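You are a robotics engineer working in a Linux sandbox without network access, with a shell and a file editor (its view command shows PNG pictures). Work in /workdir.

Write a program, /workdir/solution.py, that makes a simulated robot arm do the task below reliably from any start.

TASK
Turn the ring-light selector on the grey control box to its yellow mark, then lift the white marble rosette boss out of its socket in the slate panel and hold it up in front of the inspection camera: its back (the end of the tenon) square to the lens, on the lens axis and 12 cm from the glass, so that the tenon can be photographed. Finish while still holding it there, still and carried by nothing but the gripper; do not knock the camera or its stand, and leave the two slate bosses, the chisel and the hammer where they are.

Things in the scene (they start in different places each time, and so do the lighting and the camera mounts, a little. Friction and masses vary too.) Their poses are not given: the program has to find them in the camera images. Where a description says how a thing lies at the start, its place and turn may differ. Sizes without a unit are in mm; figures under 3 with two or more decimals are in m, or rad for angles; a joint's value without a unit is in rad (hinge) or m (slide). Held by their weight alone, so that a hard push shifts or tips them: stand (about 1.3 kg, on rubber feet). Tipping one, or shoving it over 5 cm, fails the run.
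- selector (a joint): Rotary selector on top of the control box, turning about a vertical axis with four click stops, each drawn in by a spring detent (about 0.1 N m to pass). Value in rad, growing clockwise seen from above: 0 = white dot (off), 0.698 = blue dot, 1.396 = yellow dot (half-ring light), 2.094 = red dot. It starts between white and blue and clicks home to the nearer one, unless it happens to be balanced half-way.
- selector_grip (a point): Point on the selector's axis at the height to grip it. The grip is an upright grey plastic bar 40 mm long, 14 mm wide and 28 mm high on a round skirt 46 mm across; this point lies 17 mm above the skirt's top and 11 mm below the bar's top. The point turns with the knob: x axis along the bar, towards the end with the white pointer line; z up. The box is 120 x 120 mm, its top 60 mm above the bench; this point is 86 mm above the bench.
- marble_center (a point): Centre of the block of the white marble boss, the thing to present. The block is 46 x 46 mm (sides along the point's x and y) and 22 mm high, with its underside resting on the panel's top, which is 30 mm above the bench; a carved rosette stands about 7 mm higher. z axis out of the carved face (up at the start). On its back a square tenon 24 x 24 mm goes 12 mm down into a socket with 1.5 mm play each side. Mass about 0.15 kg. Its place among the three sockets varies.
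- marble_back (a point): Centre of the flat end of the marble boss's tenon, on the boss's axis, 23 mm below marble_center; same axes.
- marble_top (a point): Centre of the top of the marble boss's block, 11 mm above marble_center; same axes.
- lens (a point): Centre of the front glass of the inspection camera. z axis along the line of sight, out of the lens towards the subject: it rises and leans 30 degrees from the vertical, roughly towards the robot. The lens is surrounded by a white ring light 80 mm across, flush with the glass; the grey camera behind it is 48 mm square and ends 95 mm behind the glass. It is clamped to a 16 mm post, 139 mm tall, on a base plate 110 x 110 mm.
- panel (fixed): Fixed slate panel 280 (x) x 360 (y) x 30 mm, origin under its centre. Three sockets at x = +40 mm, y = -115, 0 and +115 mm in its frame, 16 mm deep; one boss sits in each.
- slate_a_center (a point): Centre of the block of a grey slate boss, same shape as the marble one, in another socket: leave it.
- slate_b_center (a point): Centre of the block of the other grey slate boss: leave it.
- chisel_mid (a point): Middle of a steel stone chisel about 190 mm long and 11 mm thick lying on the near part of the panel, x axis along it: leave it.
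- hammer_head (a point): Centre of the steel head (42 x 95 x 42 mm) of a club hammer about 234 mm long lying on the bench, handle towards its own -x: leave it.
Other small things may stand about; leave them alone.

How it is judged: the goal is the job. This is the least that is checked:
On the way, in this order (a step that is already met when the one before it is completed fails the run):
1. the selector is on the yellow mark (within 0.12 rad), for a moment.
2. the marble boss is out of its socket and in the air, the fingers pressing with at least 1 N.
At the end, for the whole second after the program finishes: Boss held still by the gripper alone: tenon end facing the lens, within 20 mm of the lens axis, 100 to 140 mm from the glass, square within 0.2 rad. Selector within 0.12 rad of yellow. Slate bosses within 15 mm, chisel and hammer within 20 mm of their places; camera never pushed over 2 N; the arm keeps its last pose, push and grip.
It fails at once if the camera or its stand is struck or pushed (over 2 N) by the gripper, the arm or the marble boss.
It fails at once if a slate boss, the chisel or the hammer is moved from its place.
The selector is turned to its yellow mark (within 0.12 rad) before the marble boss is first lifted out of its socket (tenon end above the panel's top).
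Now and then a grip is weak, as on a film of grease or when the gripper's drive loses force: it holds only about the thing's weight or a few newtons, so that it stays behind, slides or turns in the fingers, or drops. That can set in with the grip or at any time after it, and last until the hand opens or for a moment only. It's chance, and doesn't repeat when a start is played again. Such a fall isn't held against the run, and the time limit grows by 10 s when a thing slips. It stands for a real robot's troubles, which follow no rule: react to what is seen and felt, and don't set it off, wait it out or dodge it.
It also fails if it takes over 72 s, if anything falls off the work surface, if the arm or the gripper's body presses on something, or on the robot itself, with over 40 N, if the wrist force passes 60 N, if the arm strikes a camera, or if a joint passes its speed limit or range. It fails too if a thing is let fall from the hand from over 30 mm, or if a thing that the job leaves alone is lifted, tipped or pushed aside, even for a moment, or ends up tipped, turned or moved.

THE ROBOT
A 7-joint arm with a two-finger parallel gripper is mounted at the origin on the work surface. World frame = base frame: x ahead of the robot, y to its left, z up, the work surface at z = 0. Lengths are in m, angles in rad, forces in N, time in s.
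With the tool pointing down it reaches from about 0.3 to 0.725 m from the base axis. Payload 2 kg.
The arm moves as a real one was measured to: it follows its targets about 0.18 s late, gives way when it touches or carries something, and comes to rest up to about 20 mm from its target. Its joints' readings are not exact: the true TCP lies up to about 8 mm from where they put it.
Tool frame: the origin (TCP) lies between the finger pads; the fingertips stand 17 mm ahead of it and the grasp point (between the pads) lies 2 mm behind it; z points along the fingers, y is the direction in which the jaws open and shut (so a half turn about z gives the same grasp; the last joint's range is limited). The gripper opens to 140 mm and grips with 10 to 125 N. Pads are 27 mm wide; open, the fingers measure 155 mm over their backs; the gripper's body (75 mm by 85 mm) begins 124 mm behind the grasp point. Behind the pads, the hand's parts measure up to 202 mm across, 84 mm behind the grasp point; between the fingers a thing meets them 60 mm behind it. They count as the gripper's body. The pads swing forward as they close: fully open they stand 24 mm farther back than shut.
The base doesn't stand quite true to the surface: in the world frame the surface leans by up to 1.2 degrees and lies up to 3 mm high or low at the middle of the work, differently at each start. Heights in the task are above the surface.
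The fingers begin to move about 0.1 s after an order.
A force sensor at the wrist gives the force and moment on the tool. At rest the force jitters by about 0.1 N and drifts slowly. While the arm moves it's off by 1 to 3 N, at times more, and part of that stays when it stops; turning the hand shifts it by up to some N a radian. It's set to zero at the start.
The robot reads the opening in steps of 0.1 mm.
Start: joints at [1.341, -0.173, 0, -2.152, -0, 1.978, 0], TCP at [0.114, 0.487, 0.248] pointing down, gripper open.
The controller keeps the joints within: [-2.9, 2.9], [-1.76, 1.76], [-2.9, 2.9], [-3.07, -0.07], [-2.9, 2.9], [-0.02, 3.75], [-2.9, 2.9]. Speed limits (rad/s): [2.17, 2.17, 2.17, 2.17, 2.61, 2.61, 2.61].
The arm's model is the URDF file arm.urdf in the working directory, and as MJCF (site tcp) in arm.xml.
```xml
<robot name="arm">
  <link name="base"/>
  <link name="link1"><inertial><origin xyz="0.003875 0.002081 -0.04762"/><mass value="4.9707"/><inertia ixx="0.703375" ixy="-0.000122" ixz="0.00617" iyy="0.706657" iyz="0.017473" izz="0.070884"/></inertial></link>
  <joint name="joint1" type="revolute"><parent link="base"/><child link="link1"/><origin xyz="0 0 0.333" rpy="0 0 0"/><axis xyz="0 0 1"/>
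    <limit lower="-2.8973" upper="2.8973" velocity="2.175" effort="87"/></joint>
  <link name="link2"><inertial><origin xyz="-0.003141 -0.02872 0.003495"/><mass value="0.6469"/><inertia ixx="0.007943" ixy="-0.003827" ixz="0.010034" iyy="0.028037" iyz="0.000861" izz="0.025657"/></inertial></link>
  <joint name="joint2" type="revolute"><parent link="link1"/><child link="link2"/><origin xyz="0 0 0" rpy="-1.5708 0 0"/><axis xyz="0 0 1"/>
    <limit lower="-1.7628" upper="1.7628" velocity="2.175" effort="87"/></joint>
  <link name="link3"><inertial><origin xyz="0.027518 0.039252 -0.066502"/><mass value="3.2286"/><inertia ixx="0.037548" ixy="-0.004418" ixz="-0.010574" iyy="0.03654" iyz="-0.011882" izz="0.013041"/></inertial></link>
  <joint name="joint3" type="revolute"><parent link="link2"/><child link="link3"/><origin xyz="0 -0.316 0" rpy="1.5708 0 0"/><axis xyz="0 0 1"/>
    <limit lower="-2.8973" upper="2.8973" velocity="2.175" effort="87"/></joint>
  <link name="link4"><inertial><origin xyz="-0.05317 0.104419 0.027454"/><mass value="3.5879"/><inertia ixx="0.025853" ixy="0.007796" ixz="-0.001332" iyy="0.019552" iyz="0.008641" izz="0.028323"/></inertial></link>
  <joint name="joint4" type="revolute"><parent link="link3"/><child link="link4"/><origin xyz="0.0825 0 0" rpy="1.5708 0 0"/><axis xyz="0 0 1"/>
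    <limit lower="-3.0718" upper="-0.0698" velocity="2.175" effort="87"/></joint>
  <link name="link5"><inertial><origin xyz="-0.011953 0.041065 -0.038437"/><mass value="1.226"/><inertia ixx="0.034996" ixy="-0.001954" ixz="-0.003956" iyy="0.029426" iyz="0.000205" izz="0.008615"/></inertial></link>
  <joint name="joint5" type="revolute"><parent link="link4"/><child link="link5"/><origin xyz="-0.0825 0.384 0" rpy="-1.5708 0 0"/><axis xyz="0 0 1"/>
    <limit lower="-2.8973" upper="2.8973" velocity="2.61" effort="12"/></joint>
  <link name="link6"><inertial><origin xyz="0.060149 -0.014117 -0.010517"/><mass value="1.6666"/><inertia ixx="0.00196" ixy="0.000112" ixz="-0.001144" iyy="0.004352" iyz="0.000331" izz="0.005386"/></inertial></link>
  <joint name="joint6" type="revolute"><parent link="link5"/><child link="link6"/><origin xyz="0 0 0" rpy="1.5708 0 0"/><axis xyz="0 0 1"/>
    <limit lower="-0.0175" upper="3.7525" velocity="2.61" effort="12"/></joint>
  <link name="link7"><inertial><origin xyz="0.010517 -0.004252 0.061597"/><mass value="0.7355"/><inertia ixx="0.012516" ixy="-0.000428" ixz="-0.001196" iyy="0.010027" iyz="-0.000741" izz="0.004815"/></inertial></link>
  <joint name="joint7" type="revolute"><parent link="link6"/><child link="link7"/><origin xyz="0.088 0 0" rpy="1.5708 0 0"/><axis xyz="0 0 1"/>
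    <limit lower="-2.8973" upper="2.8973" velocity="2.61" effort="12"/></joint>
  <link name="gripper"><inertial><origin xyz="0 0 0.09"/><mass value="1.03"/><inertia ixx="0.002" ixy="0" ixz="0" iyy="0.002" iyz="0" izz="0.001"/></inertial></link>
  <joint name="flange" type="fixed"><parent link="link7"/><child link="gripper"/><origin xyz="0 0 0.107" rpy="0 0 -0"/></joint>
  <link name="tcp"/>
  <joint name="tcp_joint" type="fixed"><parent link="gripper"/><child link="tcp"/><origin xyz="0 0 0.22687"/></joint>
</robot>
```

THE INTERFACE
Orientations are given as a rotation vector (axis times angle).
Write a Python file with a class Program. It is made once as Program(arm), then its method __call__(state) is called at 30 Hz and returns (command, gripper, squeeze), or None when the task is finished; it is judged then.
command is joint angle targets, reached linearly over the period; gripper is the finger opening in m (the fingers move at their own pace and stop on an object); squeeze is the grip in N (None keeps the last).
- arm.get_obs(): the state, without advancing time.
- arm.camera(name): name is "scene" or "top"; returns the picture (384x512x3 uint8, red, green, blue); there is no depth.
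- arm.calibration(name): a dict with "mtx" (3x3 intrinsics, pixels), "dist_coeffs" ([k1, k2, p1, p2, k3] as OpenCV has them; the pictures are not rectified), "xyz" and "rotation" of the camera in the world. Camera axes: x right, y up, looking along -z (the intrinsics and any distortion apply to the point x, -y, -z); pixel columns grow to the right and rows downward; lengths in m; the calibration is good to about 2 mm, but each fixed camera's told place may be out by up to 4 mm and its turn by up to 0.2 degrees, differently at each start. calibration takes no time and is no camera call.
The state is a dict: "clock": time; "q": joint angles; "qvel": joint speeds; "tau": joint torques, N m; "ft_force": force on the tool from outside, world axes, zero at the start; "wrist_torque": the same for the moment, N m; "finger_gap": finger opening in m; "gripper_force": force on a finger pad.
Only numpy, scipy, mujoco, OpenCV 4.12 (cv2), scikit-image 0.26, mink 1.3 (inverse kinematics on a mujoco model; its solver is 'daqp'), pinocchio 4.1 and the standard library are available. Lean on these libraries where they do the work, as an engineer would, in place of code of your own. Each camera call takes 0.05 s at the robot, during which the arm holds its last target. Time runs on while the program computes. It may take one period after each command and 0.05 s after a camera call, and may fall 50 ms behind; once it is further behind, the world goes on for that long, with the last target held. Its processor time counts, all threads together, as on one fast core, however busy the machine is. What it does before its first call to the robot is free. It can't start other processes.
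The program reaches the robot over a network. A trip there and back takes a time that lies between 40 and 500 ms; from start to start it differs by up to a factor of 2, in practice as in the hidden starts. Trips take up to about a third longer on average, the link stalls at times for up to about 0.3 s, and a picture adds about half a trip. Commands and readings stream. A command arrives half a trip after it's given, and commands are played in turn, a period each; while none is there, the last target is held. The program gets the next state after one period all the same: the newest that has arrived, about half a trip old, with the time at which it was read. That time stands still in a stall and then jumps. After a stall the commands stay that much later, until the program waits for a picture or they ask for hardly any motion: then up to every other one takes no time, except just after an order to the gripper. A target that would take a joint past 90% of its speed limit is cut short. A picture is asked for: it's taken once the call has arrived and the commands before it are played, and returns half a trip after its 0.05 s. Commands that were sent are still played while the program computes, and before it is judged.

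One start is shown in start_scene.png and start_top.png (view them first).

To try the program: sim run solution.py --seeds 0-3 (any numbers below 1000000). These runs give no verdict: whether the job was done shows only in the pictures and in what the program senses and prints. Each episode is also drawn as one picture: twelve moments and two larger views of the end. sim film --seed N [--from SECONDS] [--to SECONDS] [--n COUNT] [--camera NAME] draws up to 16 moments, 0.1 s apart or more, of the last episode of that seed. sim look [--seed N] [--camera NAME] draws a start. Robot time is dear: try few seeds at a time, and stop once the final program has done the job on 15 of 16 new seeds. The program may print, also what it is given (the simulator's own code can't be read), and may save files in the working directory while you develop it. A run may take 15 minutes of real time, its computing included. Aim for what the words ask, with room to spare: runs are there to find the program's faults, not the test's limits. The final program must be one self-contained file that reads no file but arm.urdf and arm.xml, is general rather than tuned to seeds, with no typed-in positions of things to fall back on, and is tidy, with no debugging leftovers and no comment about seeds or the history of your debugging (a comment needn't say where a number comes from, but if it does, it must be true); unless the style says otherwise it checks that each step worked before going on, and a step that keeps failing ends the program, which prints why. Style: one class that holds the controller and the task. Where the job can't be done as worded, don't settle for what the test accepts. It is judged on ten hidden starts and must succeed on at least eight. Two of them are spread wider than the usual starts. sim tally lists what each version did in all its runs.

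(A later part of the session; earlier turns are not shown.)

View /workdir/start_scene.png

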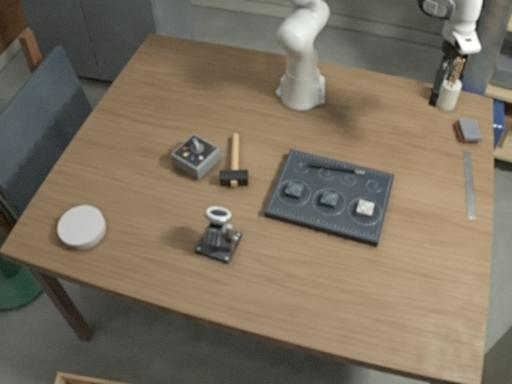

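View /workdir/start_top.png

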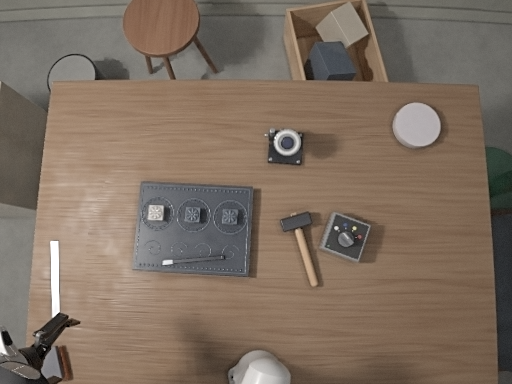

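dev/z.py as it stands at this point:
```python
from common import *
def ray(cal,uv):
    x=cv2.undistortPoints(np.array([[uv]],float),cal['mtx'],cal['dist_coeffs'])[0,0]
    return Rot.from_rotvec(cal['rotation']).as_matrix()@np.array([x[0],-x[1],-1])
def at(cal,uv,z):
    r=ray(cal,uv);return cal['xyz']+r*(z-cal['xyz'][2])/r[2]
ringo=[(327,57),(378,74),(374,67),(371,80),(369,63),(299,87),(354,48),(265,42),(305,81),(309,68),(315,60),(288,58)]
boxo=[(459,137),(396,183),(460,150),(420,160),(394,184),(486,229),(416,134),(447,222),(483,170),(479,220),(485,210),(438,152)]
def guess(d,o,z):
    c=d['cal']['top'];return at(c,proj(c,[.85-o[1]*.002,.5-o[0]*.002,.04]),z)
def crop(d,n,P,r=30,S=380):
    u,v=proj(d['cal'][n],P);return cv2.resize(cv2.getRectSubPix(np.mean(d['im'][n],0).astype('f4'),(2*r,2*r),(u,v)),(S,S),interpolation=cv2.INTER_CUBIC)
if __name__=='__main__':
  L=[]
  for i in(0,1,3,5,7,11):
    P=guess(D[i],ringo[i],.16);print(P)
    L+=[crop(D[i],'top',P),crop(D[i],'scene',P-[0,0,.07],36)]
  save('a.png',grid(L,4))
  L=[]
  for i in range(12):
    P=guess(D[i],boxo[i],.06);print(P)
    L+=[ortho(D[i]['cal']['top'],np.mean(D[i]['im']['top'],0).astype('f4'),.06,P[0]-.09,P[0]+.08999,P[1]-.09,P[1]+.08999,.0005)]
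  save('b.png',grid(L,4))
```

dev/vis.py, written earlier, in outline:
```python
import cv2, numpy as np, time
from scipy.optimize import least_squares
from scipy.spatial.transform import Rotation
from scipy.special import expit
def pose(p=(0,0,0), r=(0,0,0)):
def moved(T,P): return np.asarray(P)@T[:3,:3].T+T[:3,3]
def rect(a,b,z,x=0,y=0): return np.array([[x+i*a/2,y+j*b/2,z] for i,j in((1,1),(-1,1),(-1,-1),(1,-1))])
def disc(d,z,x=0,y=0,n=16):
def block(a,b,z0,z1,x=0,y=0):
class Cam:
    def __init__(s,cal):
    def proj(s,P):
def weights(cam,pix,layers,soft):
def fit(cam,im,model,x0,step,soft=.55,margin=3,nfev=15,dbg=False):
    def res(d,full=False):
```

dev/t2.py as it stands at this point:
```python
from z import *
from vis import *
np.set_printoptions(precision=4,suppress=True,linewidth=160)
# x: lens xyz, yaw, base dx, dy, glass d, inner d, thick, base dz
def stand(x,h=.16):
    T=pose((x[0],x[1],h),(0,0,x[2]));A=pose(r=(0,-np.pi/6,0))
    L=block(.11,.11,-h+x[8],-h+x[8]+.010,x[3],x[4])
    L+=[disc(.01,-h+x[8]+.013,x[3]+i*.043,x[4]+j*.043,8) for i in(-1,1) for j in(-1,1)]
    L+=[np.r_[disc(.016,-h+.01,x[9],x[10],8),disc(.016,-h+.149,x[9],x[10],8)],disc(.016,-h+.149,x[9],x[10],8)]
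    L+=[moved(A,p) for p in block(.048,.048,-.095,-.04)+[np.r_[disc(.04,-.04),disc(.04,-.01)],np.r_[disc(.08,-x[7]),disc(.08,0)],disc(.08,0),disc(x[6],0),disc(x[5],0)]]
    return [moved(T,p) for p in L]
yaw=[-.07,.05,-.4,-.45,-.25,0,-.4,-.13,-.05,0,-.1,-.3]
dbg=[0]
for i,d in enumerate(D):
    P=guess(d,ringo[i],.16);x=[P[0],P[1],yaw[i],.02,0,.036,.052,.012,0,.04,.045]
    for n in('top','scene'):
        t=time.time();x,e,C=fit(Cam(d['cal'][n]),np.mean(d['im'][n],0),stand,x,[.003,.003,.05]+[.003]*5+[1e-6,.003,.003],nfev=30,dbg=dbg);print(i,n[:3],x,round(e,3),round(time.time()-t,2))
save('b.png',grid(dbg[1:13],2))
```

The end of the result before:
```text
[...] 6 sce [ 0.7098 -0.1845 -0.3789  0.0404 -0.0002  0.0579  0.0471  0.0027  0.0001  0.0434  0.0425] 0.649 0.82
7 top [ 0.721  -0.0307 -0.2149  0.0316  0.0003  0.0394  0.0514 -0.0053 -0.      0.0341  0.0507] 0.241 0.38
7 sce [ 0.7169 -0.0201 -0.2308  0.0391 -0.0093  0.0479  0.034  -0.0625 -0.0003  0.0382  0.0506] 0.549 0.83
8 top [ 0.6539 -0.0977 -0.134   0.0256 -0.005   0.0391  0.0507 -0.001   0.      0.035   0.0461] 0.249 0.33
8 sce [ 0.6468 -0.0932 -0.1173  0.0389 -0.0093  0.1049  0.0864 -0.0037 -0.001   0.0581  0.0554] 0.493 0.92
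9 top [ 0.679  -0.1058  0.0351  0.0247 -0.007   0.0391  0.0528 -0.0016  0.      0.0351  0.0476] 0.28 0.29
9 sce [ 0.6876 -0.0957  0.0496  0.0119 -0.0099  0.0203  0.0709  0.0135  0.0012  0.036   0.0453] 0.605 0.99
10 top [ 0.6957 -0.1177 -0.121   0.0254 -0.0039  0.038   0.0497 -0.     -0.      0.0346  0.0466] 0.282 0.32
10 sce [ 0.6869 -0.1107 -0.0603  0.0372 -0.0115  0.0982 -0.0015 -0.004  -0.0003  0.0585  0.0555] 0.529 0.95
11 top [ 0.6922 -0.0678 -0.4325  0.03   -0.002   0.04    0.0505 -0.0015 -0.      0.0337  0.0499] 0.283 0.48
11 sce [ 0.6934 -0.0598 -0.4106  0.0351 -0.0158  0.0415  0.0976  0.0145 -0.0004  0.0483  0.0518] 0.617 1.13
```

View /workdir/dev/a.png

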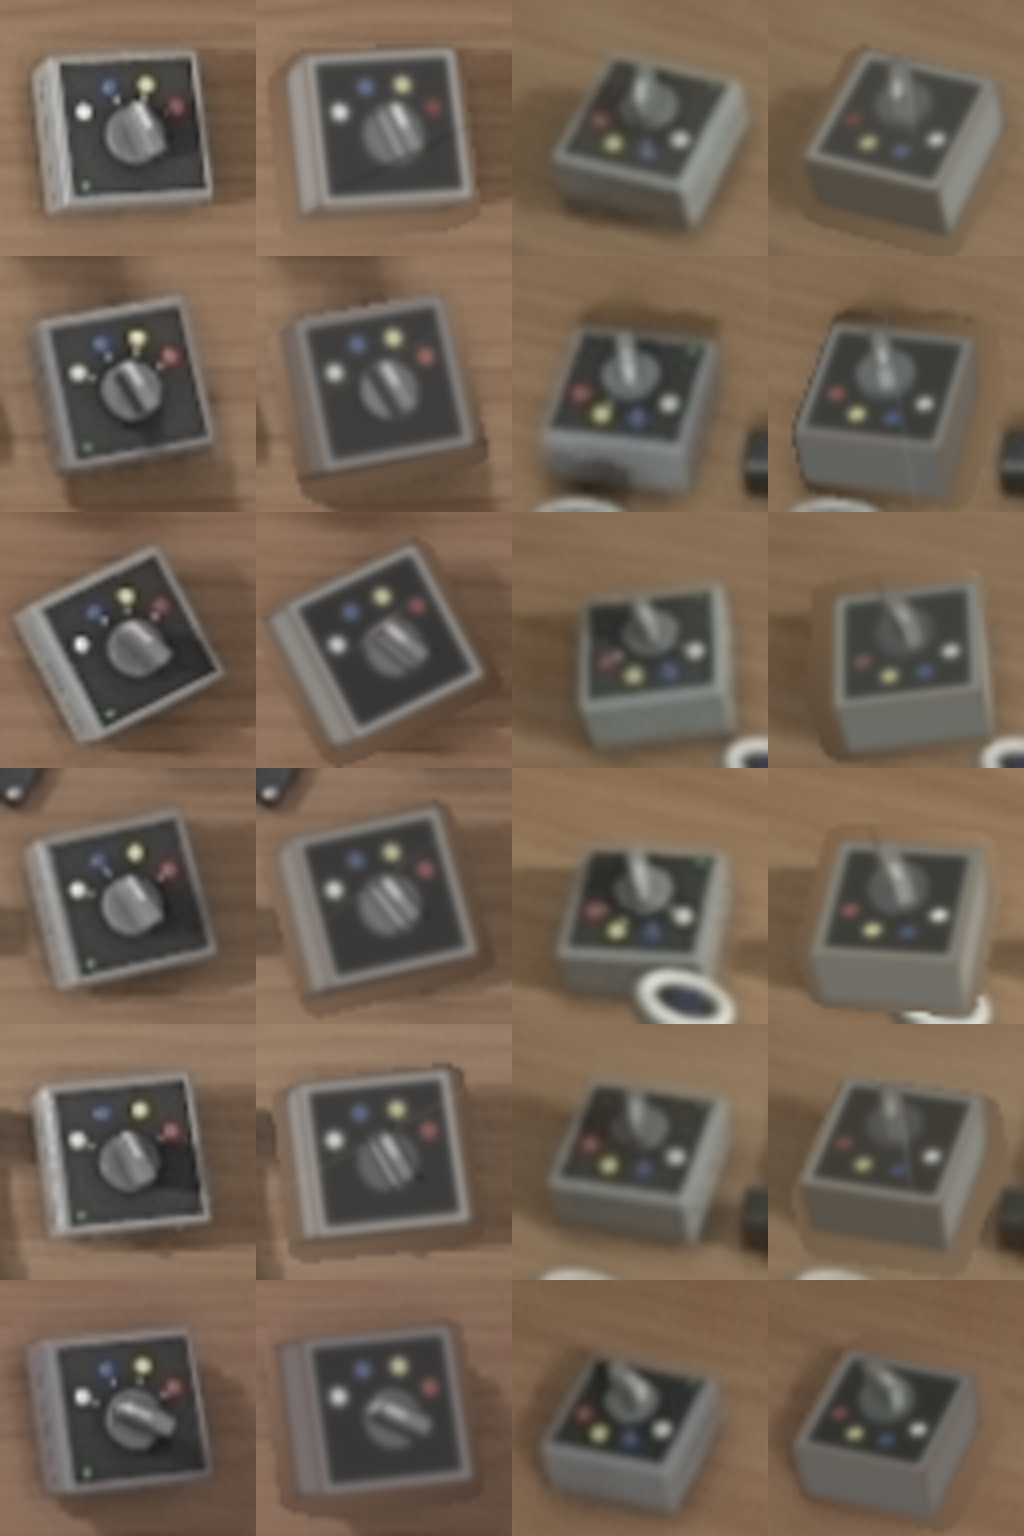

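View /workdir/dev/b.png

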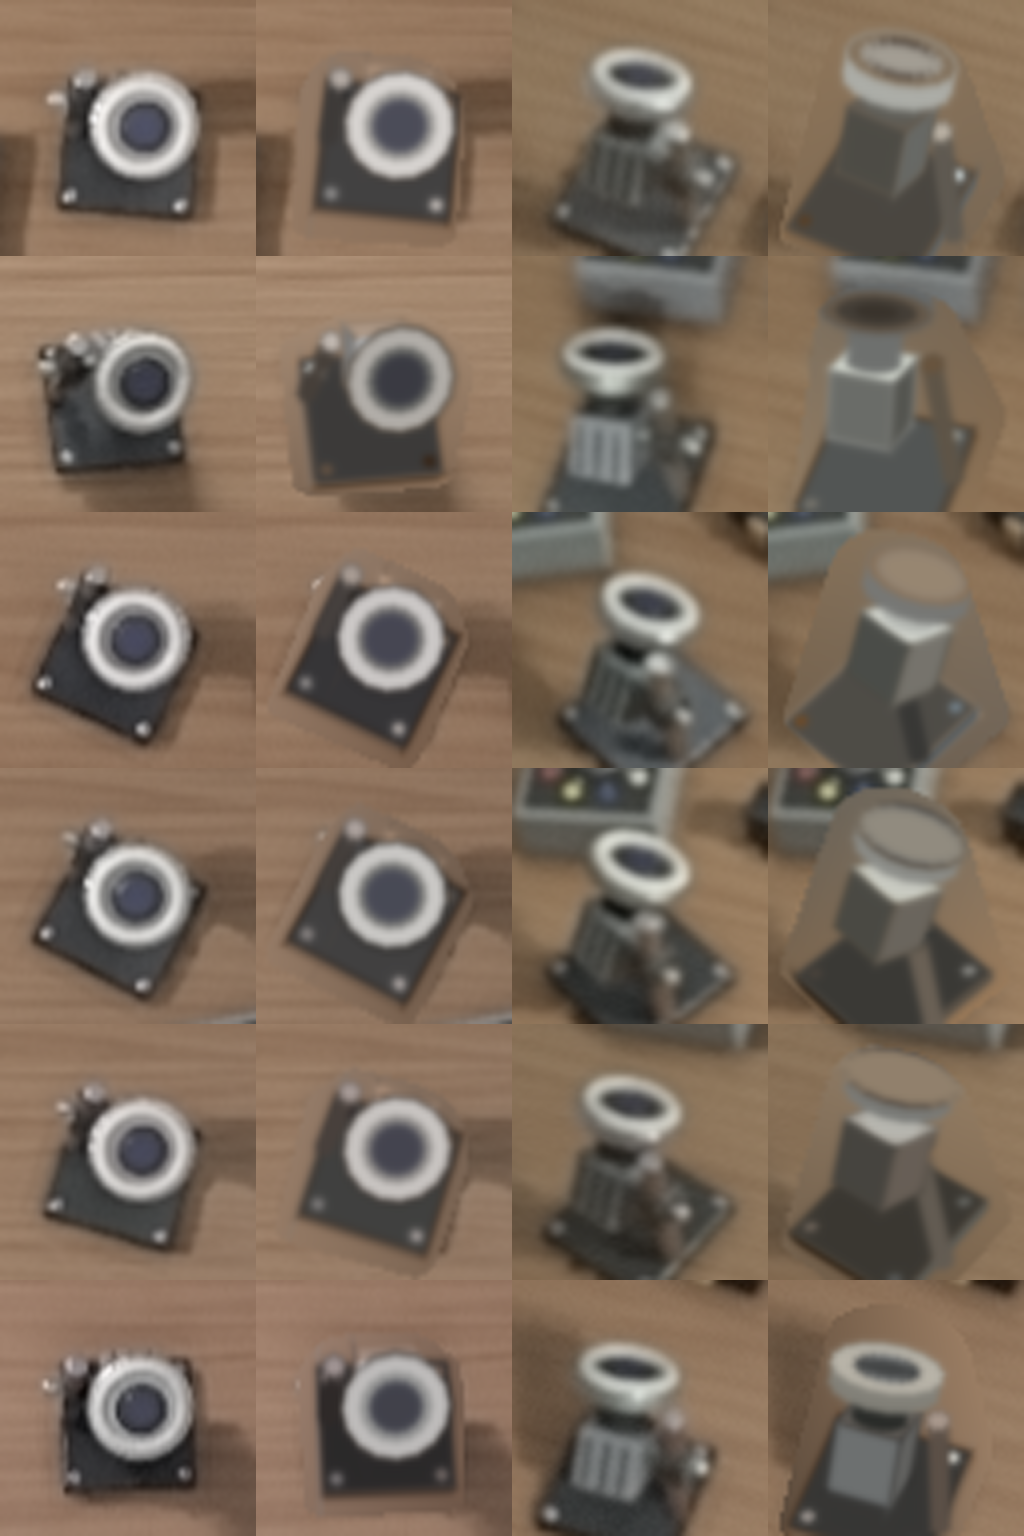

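```bash
cd /workdir/dev; export OMP_NUM_THREADS=1 OPENBLAS_NUM_THREADS=1; cat > t2.py <<'E'
from z import *
from vis import *
np.set_printoptions(precision=4,suppress=True,linewidth=160)
def stand(x,s):
    h,bx,by,th,px,py,bt,bo,gl,inn=s
    T=pose((x[0],x[1],h),(0,0,x[2]));A=pose(r=(0,-np.pi/6,0))
    L=block(.11,.11,-h,-h+bt,bx,by)
    L+=[disc(.01,-h+bt+.003,bx+i*bo,by+j*bo,8) for i in(-1,1) for j in(-1,1)]
    L+=[moved(A,p) for p in block(.048,.048,-.095,-.04)+[np.r_[disc(.04,-.04),disc(.04,-.01)]]]
    L+=[np.r_[disc(.016,-h+.01,px,py,8),disc(.016,-h+.149,px,py,8)],disc(.016,-h+.149,px,py,8)]
    L+=[moved(A,p) for p in [np.r_[disc(.08,-th),disc(.08,0)],disc(.08,0),disc(inn,0),disc(gl,0)]]
    return [moved(T,p) for p in L]
yaw=[-.12,.067,-.46,-.49,-.31,0.03,-.41,-.21,-.13,0.03,-.12,-.43]
S=np.array([.142,.03,0,.012,.038,.046,.01,.043,.039,.051])
dbg=[0]
X={}
for it in range(3):
  R={'top':[],'scene':[]};dbg=[0]
  for i,d in enumerate(D):
    for n in('top','scene'):
        P=guess(d,ringo[i],S[0]);x=X.get((i,n),[P[0],P[1],yaw[i]]);c=Cam(d['cal'][n]);im=np.mean(d['im'][n],0)
        for k in range(2): x,e,C=fit(c,im,lambda x:stand(x,S),x,[.003,.003,.05],dbg=dbg if k else False)
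        X[i,n]=x
        if it==2: print(i,n,x,round(e,2));continue
        y,e,C=fit(c,im,lambda y:stand(y[:3],y[3:]),np.r_[x,S],[.003,.003,.05]+[1e-7]+[.002]*9,nfev=8)
        R[n].append(y[3:])
  if it<2:
    for n in R: print(n,np.median(R[n],0),np.std(R[n],0))
    a,b=np.median(R['top'],0),np.median(R['scene'],0)
    # the two views agree on the base offset only at the right height
    S[1:]=((a+b)/2)[1:];S[3]=b[3];S[0]+=(a[1]-b[1])*.0;print(S)
print(np.mean([X[i,'top']-X[i,'scene'] for i in range(12)],0),np.std([X[i,'top']-X[i,'scene'] for i in range(12)],0))
save('b.png',grid(dbg[1:],3))
E
python t2.py
```

View /workdir/dev/b.png

```text
top [ 0.142   0.0279 -0.0018 -0.0037  0.0306  0.0474 -0.0008  0.0455  0.0397  0.0522] [0.     0.0031 0.0021 0.0089 0.0016 0.002  0.0086 0.0005 0.0011 0.0022]
scene [0.142  0.0336 0.0004 0.014  0.0357 0.0469 0.0303 0.0429 0.0436 0.068 ] [0.     0.0061 0.0041 0.0025 0.0047 0.0031 0.0106 0.0023 0.0044 0.0089]
[ 0.142   0.0308 -0.0007  0.014   0.0332  0.0472  0.0147  0.0442  0.0416  0.0601]
top [ 0.142   0.0272 -0.0018 -0.0027  0.0301  0.0477  0.0004  0.0462  0.0401  0.0522] [0.     0.0023 0.0019 0.009  0.0015 0.0017 0.0085 0.0011 0.0014 0.002 ]
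scene [0.142  0.0337 0.0004 0.014  0.0333 0.049  0.0313 0.0437 0.0434 0.075 ] [0.     0.0057 0.0045 0.002  0.0039 0.0026 0.0106 0.0036 0.0044 0.005 ]
[ 0.142   0.0305 -0.0007  0.014   0.0317  0.0483  0.0159  0.045   0.0417  0.0636]
0 top [ 0.7026 -0.145  -0.151 ] 0.32
0 scene [ 0.6965 -0.144  -0.1446] 0.43
1 top [ 0.6749 -0.2298  0.0593] 0.48
1 scene [ 0.6779 -0.2393  0.1145] 0.61
2 top [ 0.6841 -0.223  -0.4467] 0.33
2 scene [ 0.689  -0.2116 -0.4618] 0.46
3 top [ 0.6601 -0.2199 -0.4766] 0.32
3 scene [ 0.6685 -0.2143 -0.4823] 0.39
4 top [ 0.6943 -0.2177 -0.3469] 0.33
4 scene [ 0.6926 -0.221  -0.2948] 0.4
5 top [ 0.6488 -0.0909  0.0225] 0.35
5 scene [ 0.655  -0.0921  0.0055] 0.43
6 top [ 0.72   -0.191  -0.4219] 0.25
6 scene [ 0.7327 -0.1865 -0.4122] 0.39
7 top [ 0.7275 -0.0311 -0.154 ] 0.29
7 scene [ 0.7249 -0.0263 -0.2275] 0.4
8 top [ 0.6587 -0.0998 -0.1585] 0.35
8 scene [ 0.6572 -0.0962 -0.1459] 0.52
9 top [ 0.6844 -0.1078  0.0655] 0.37
9 scene [ 0.6868 -0.1014 -0.0857] 0.5
10 top [ 0.701  -0.1197 -0.0984] 0.36
10 scene [ 0.7114 -0.1118 -0.1527] 0.41
11 top [ 0.6978 -0.0693 -0.4566] 0.39
11 scene [ 0.7067 -0.0682 -0.4546] 0.43
[-0.0037 -0.0027  0.0149] [0.0056 0.0053 0.0541]
```

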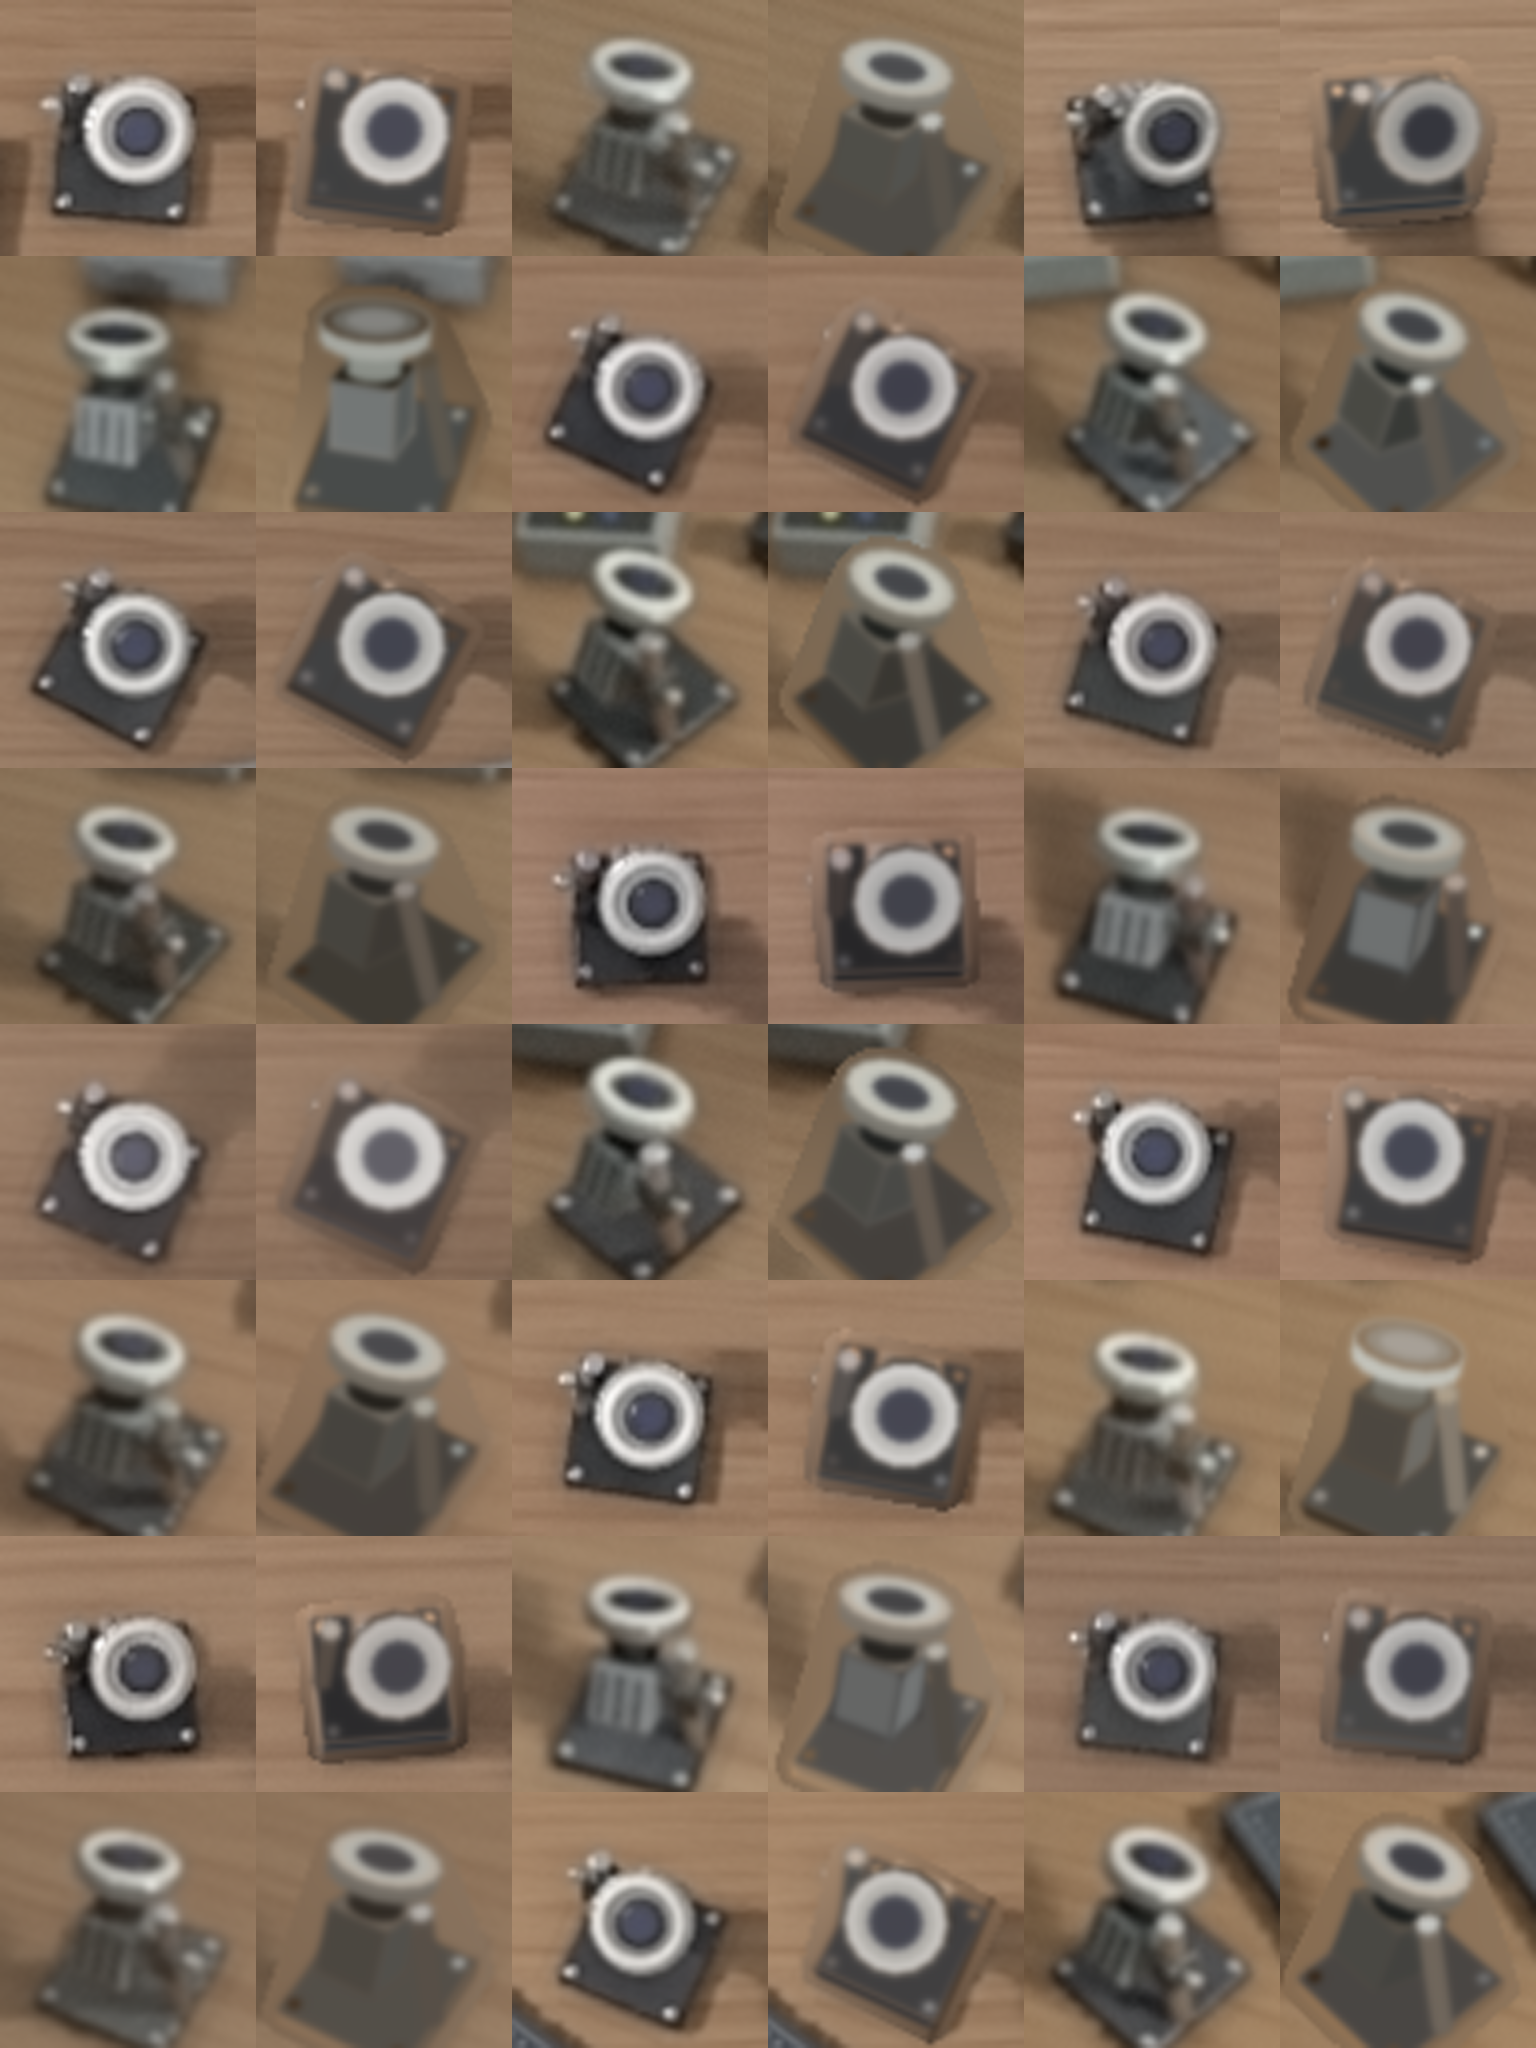

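```bash
cd /workdir/dev; export OMP_NUM_THREADS=1 OPENBLAS_NUM_THREADS=1; cat > t3.py <<'E'
from z import *
from vis import *
np.set_printoptions(precision=4,suppress=True,linewidth=160)
def ring(x,s,h=.142):
    T=pose((x[0],x[1],h),(0,0,x[2]))@pose(r=(0,-np.pi/6,0))
    return [moved(T,p) for p in [np.r_[disc(s[0],-s[1]),disc(s[2],0)],disc(s[2],0),disc(s[3],0),disc(s[4],0)]]
def plate(x,s):
    T=pose((x[0],x[1],.01),(0,0,x[2]))
    return [moved(T,p) for p in [rect(s[0],s[0],0)]+[disc(.01,.003,i*s[1],j*s[1],8) for i in(-1,1) for j in(-1,1)]]
def tri(cs,Ps):
    A=0;b=0
    for c,P in zip(cs,Ps):
        r=P-c.p;r/=np.linalg.norm(r);M=np.eye(3)-np.outer(r,r);A=A+M;b=b+M@P
    return np.linalg.solve(A,b)
yaw=[-.12,.067,-.46,-.49,-.31,0.03,-.41,-.21,-.13,0.03,-.12,-.43]
dbg=[0];L=[]
for i,d in enumerate(D):
    cs=[Cam(d['cal'][n]) for n in('top','scene')];ims=[np.mean(d['im'][n],0) for n in('top','scene')]
    P=guess(d,ringo[i],.142)
    x,e,C=fit(cs[0],ims[0],lambda x:ring(x,[.07,.012,.078,.052,.04]),[P[0],P[1],yaw[i]],[.003,.003,1e-6],margin=1)
    best=None
    for dx in(-.012,-.006,0,.006,.012):
      for dy in (-.006,.006):
        y,e,C=fit(cs[1],ims[1],lambda x:ring(x,[.07,.012,.078,.052,.04]),x+[dx,dy,0],[.003,.003,.05],margin=2)
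        e-=(C[1].mean()-C[3].mean())/200
        if best is None or e<best[0]:best=e,y
    y,e,C=fit(cs[1],ims[1],lambda x:ring(x,x[3:]),np.r_[best[1],.07,.012,.078,.052,.04],[.003,.003,.05,.003,.003,.003,.003,1e-6],margin=2,dbg=dbg)
    Q=tri(cs,[np.r_[x[:2],.142],np.r_[y[:2],.142]]);print(i,Q,y[2:],best[1][2].round(3),yaw[i])
    o=[]
    for c,n in zip(cs,('top','scene')):
        T=pose((Q[0],Q[1],.01),(0,0,yaw[i]));g=np.arange(.12,-.12,-.0008);Xg,Yg=np.meshgrid(g,g,indexing='ij')
        uv=c.proj(moved(T,np.stack([Xg,Yg,0*Xg],-1))).astype('f4');o.append(cv2.remap(np.mean(d['im'][n],0).astype('f4'),uv[...,0],uv[...,1],cv2.INTER_CUBIC)*1.3)
    L+=o
save('b.png',grid(dbg[1:],3));save('a.png',grid(L,6))
E
python t3.py
```

View /workdir/dev/a.png

```text
0 [ 0.6997 -0.1423  0.1487] [-0.142   0.0715  0.0065  0.0706  0.0549  0.0399] -0.162 -0.12
1 [ 0.68   -0.2365  0.129 ] [0.0959 0.0199 0.0269 0.0597 0.0746 0.04  ] 0.101 0.067
2 [ 0.6845 -0.2194  0.1356] [-0.466   0.0681  0.0065  0.0704  0.0535  0.0401] -0.462 -0.46
3 [ 0.6625 -0.2203  0.133 ] [-0.4894  0.0662  0.0081  0.0713  0.0529  0.04  ] -0.498 -0.49
4 [ 0.694  -0.2185  0.1445] [-0.3351  0.0663  0.0068  0.07    0.0536  0.04  ] -0.227 -0.31
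5 [ 0.6512 -0.093   0.1354] [0.0375 0.0527 0.0158 0.0598 0.0733 0.0399] 0.081 0.03
6 [ 0.7237 -0.1929  0.129 ] [-0.466   0.0766  0.0067  0.0728  0.0523  0.0399] -0.436 -0.41
7 [ 0.726  -0.028   0.1442] [-0.2449  0.0715  0.0056  0.0709  0.0528  0.04  ] -0.237 -0.21
8 [ 0.6615 -0.1     0.1289] [-0.2624  0.0731  0.005   0.0702  0.0556  0.04  ] -0.226 -0.13
9 [ 0.6843 -0.105   0.1386] [0.0206 0.0568 0.0095 0.0594 0.0731 0.04  ] -0.018 0.03
10 [ 0.7031 -0.1179  0.1299] [-0.1499  0.0649  0.0073  0.0696  0.0538  0.04  ] -0.158 -0.12
11 [ 0.701  -0.0702  0.1336] [-0.5002  0.0719  0.005   0.069   0.0529  0.0399] -0.41 -0.43
```

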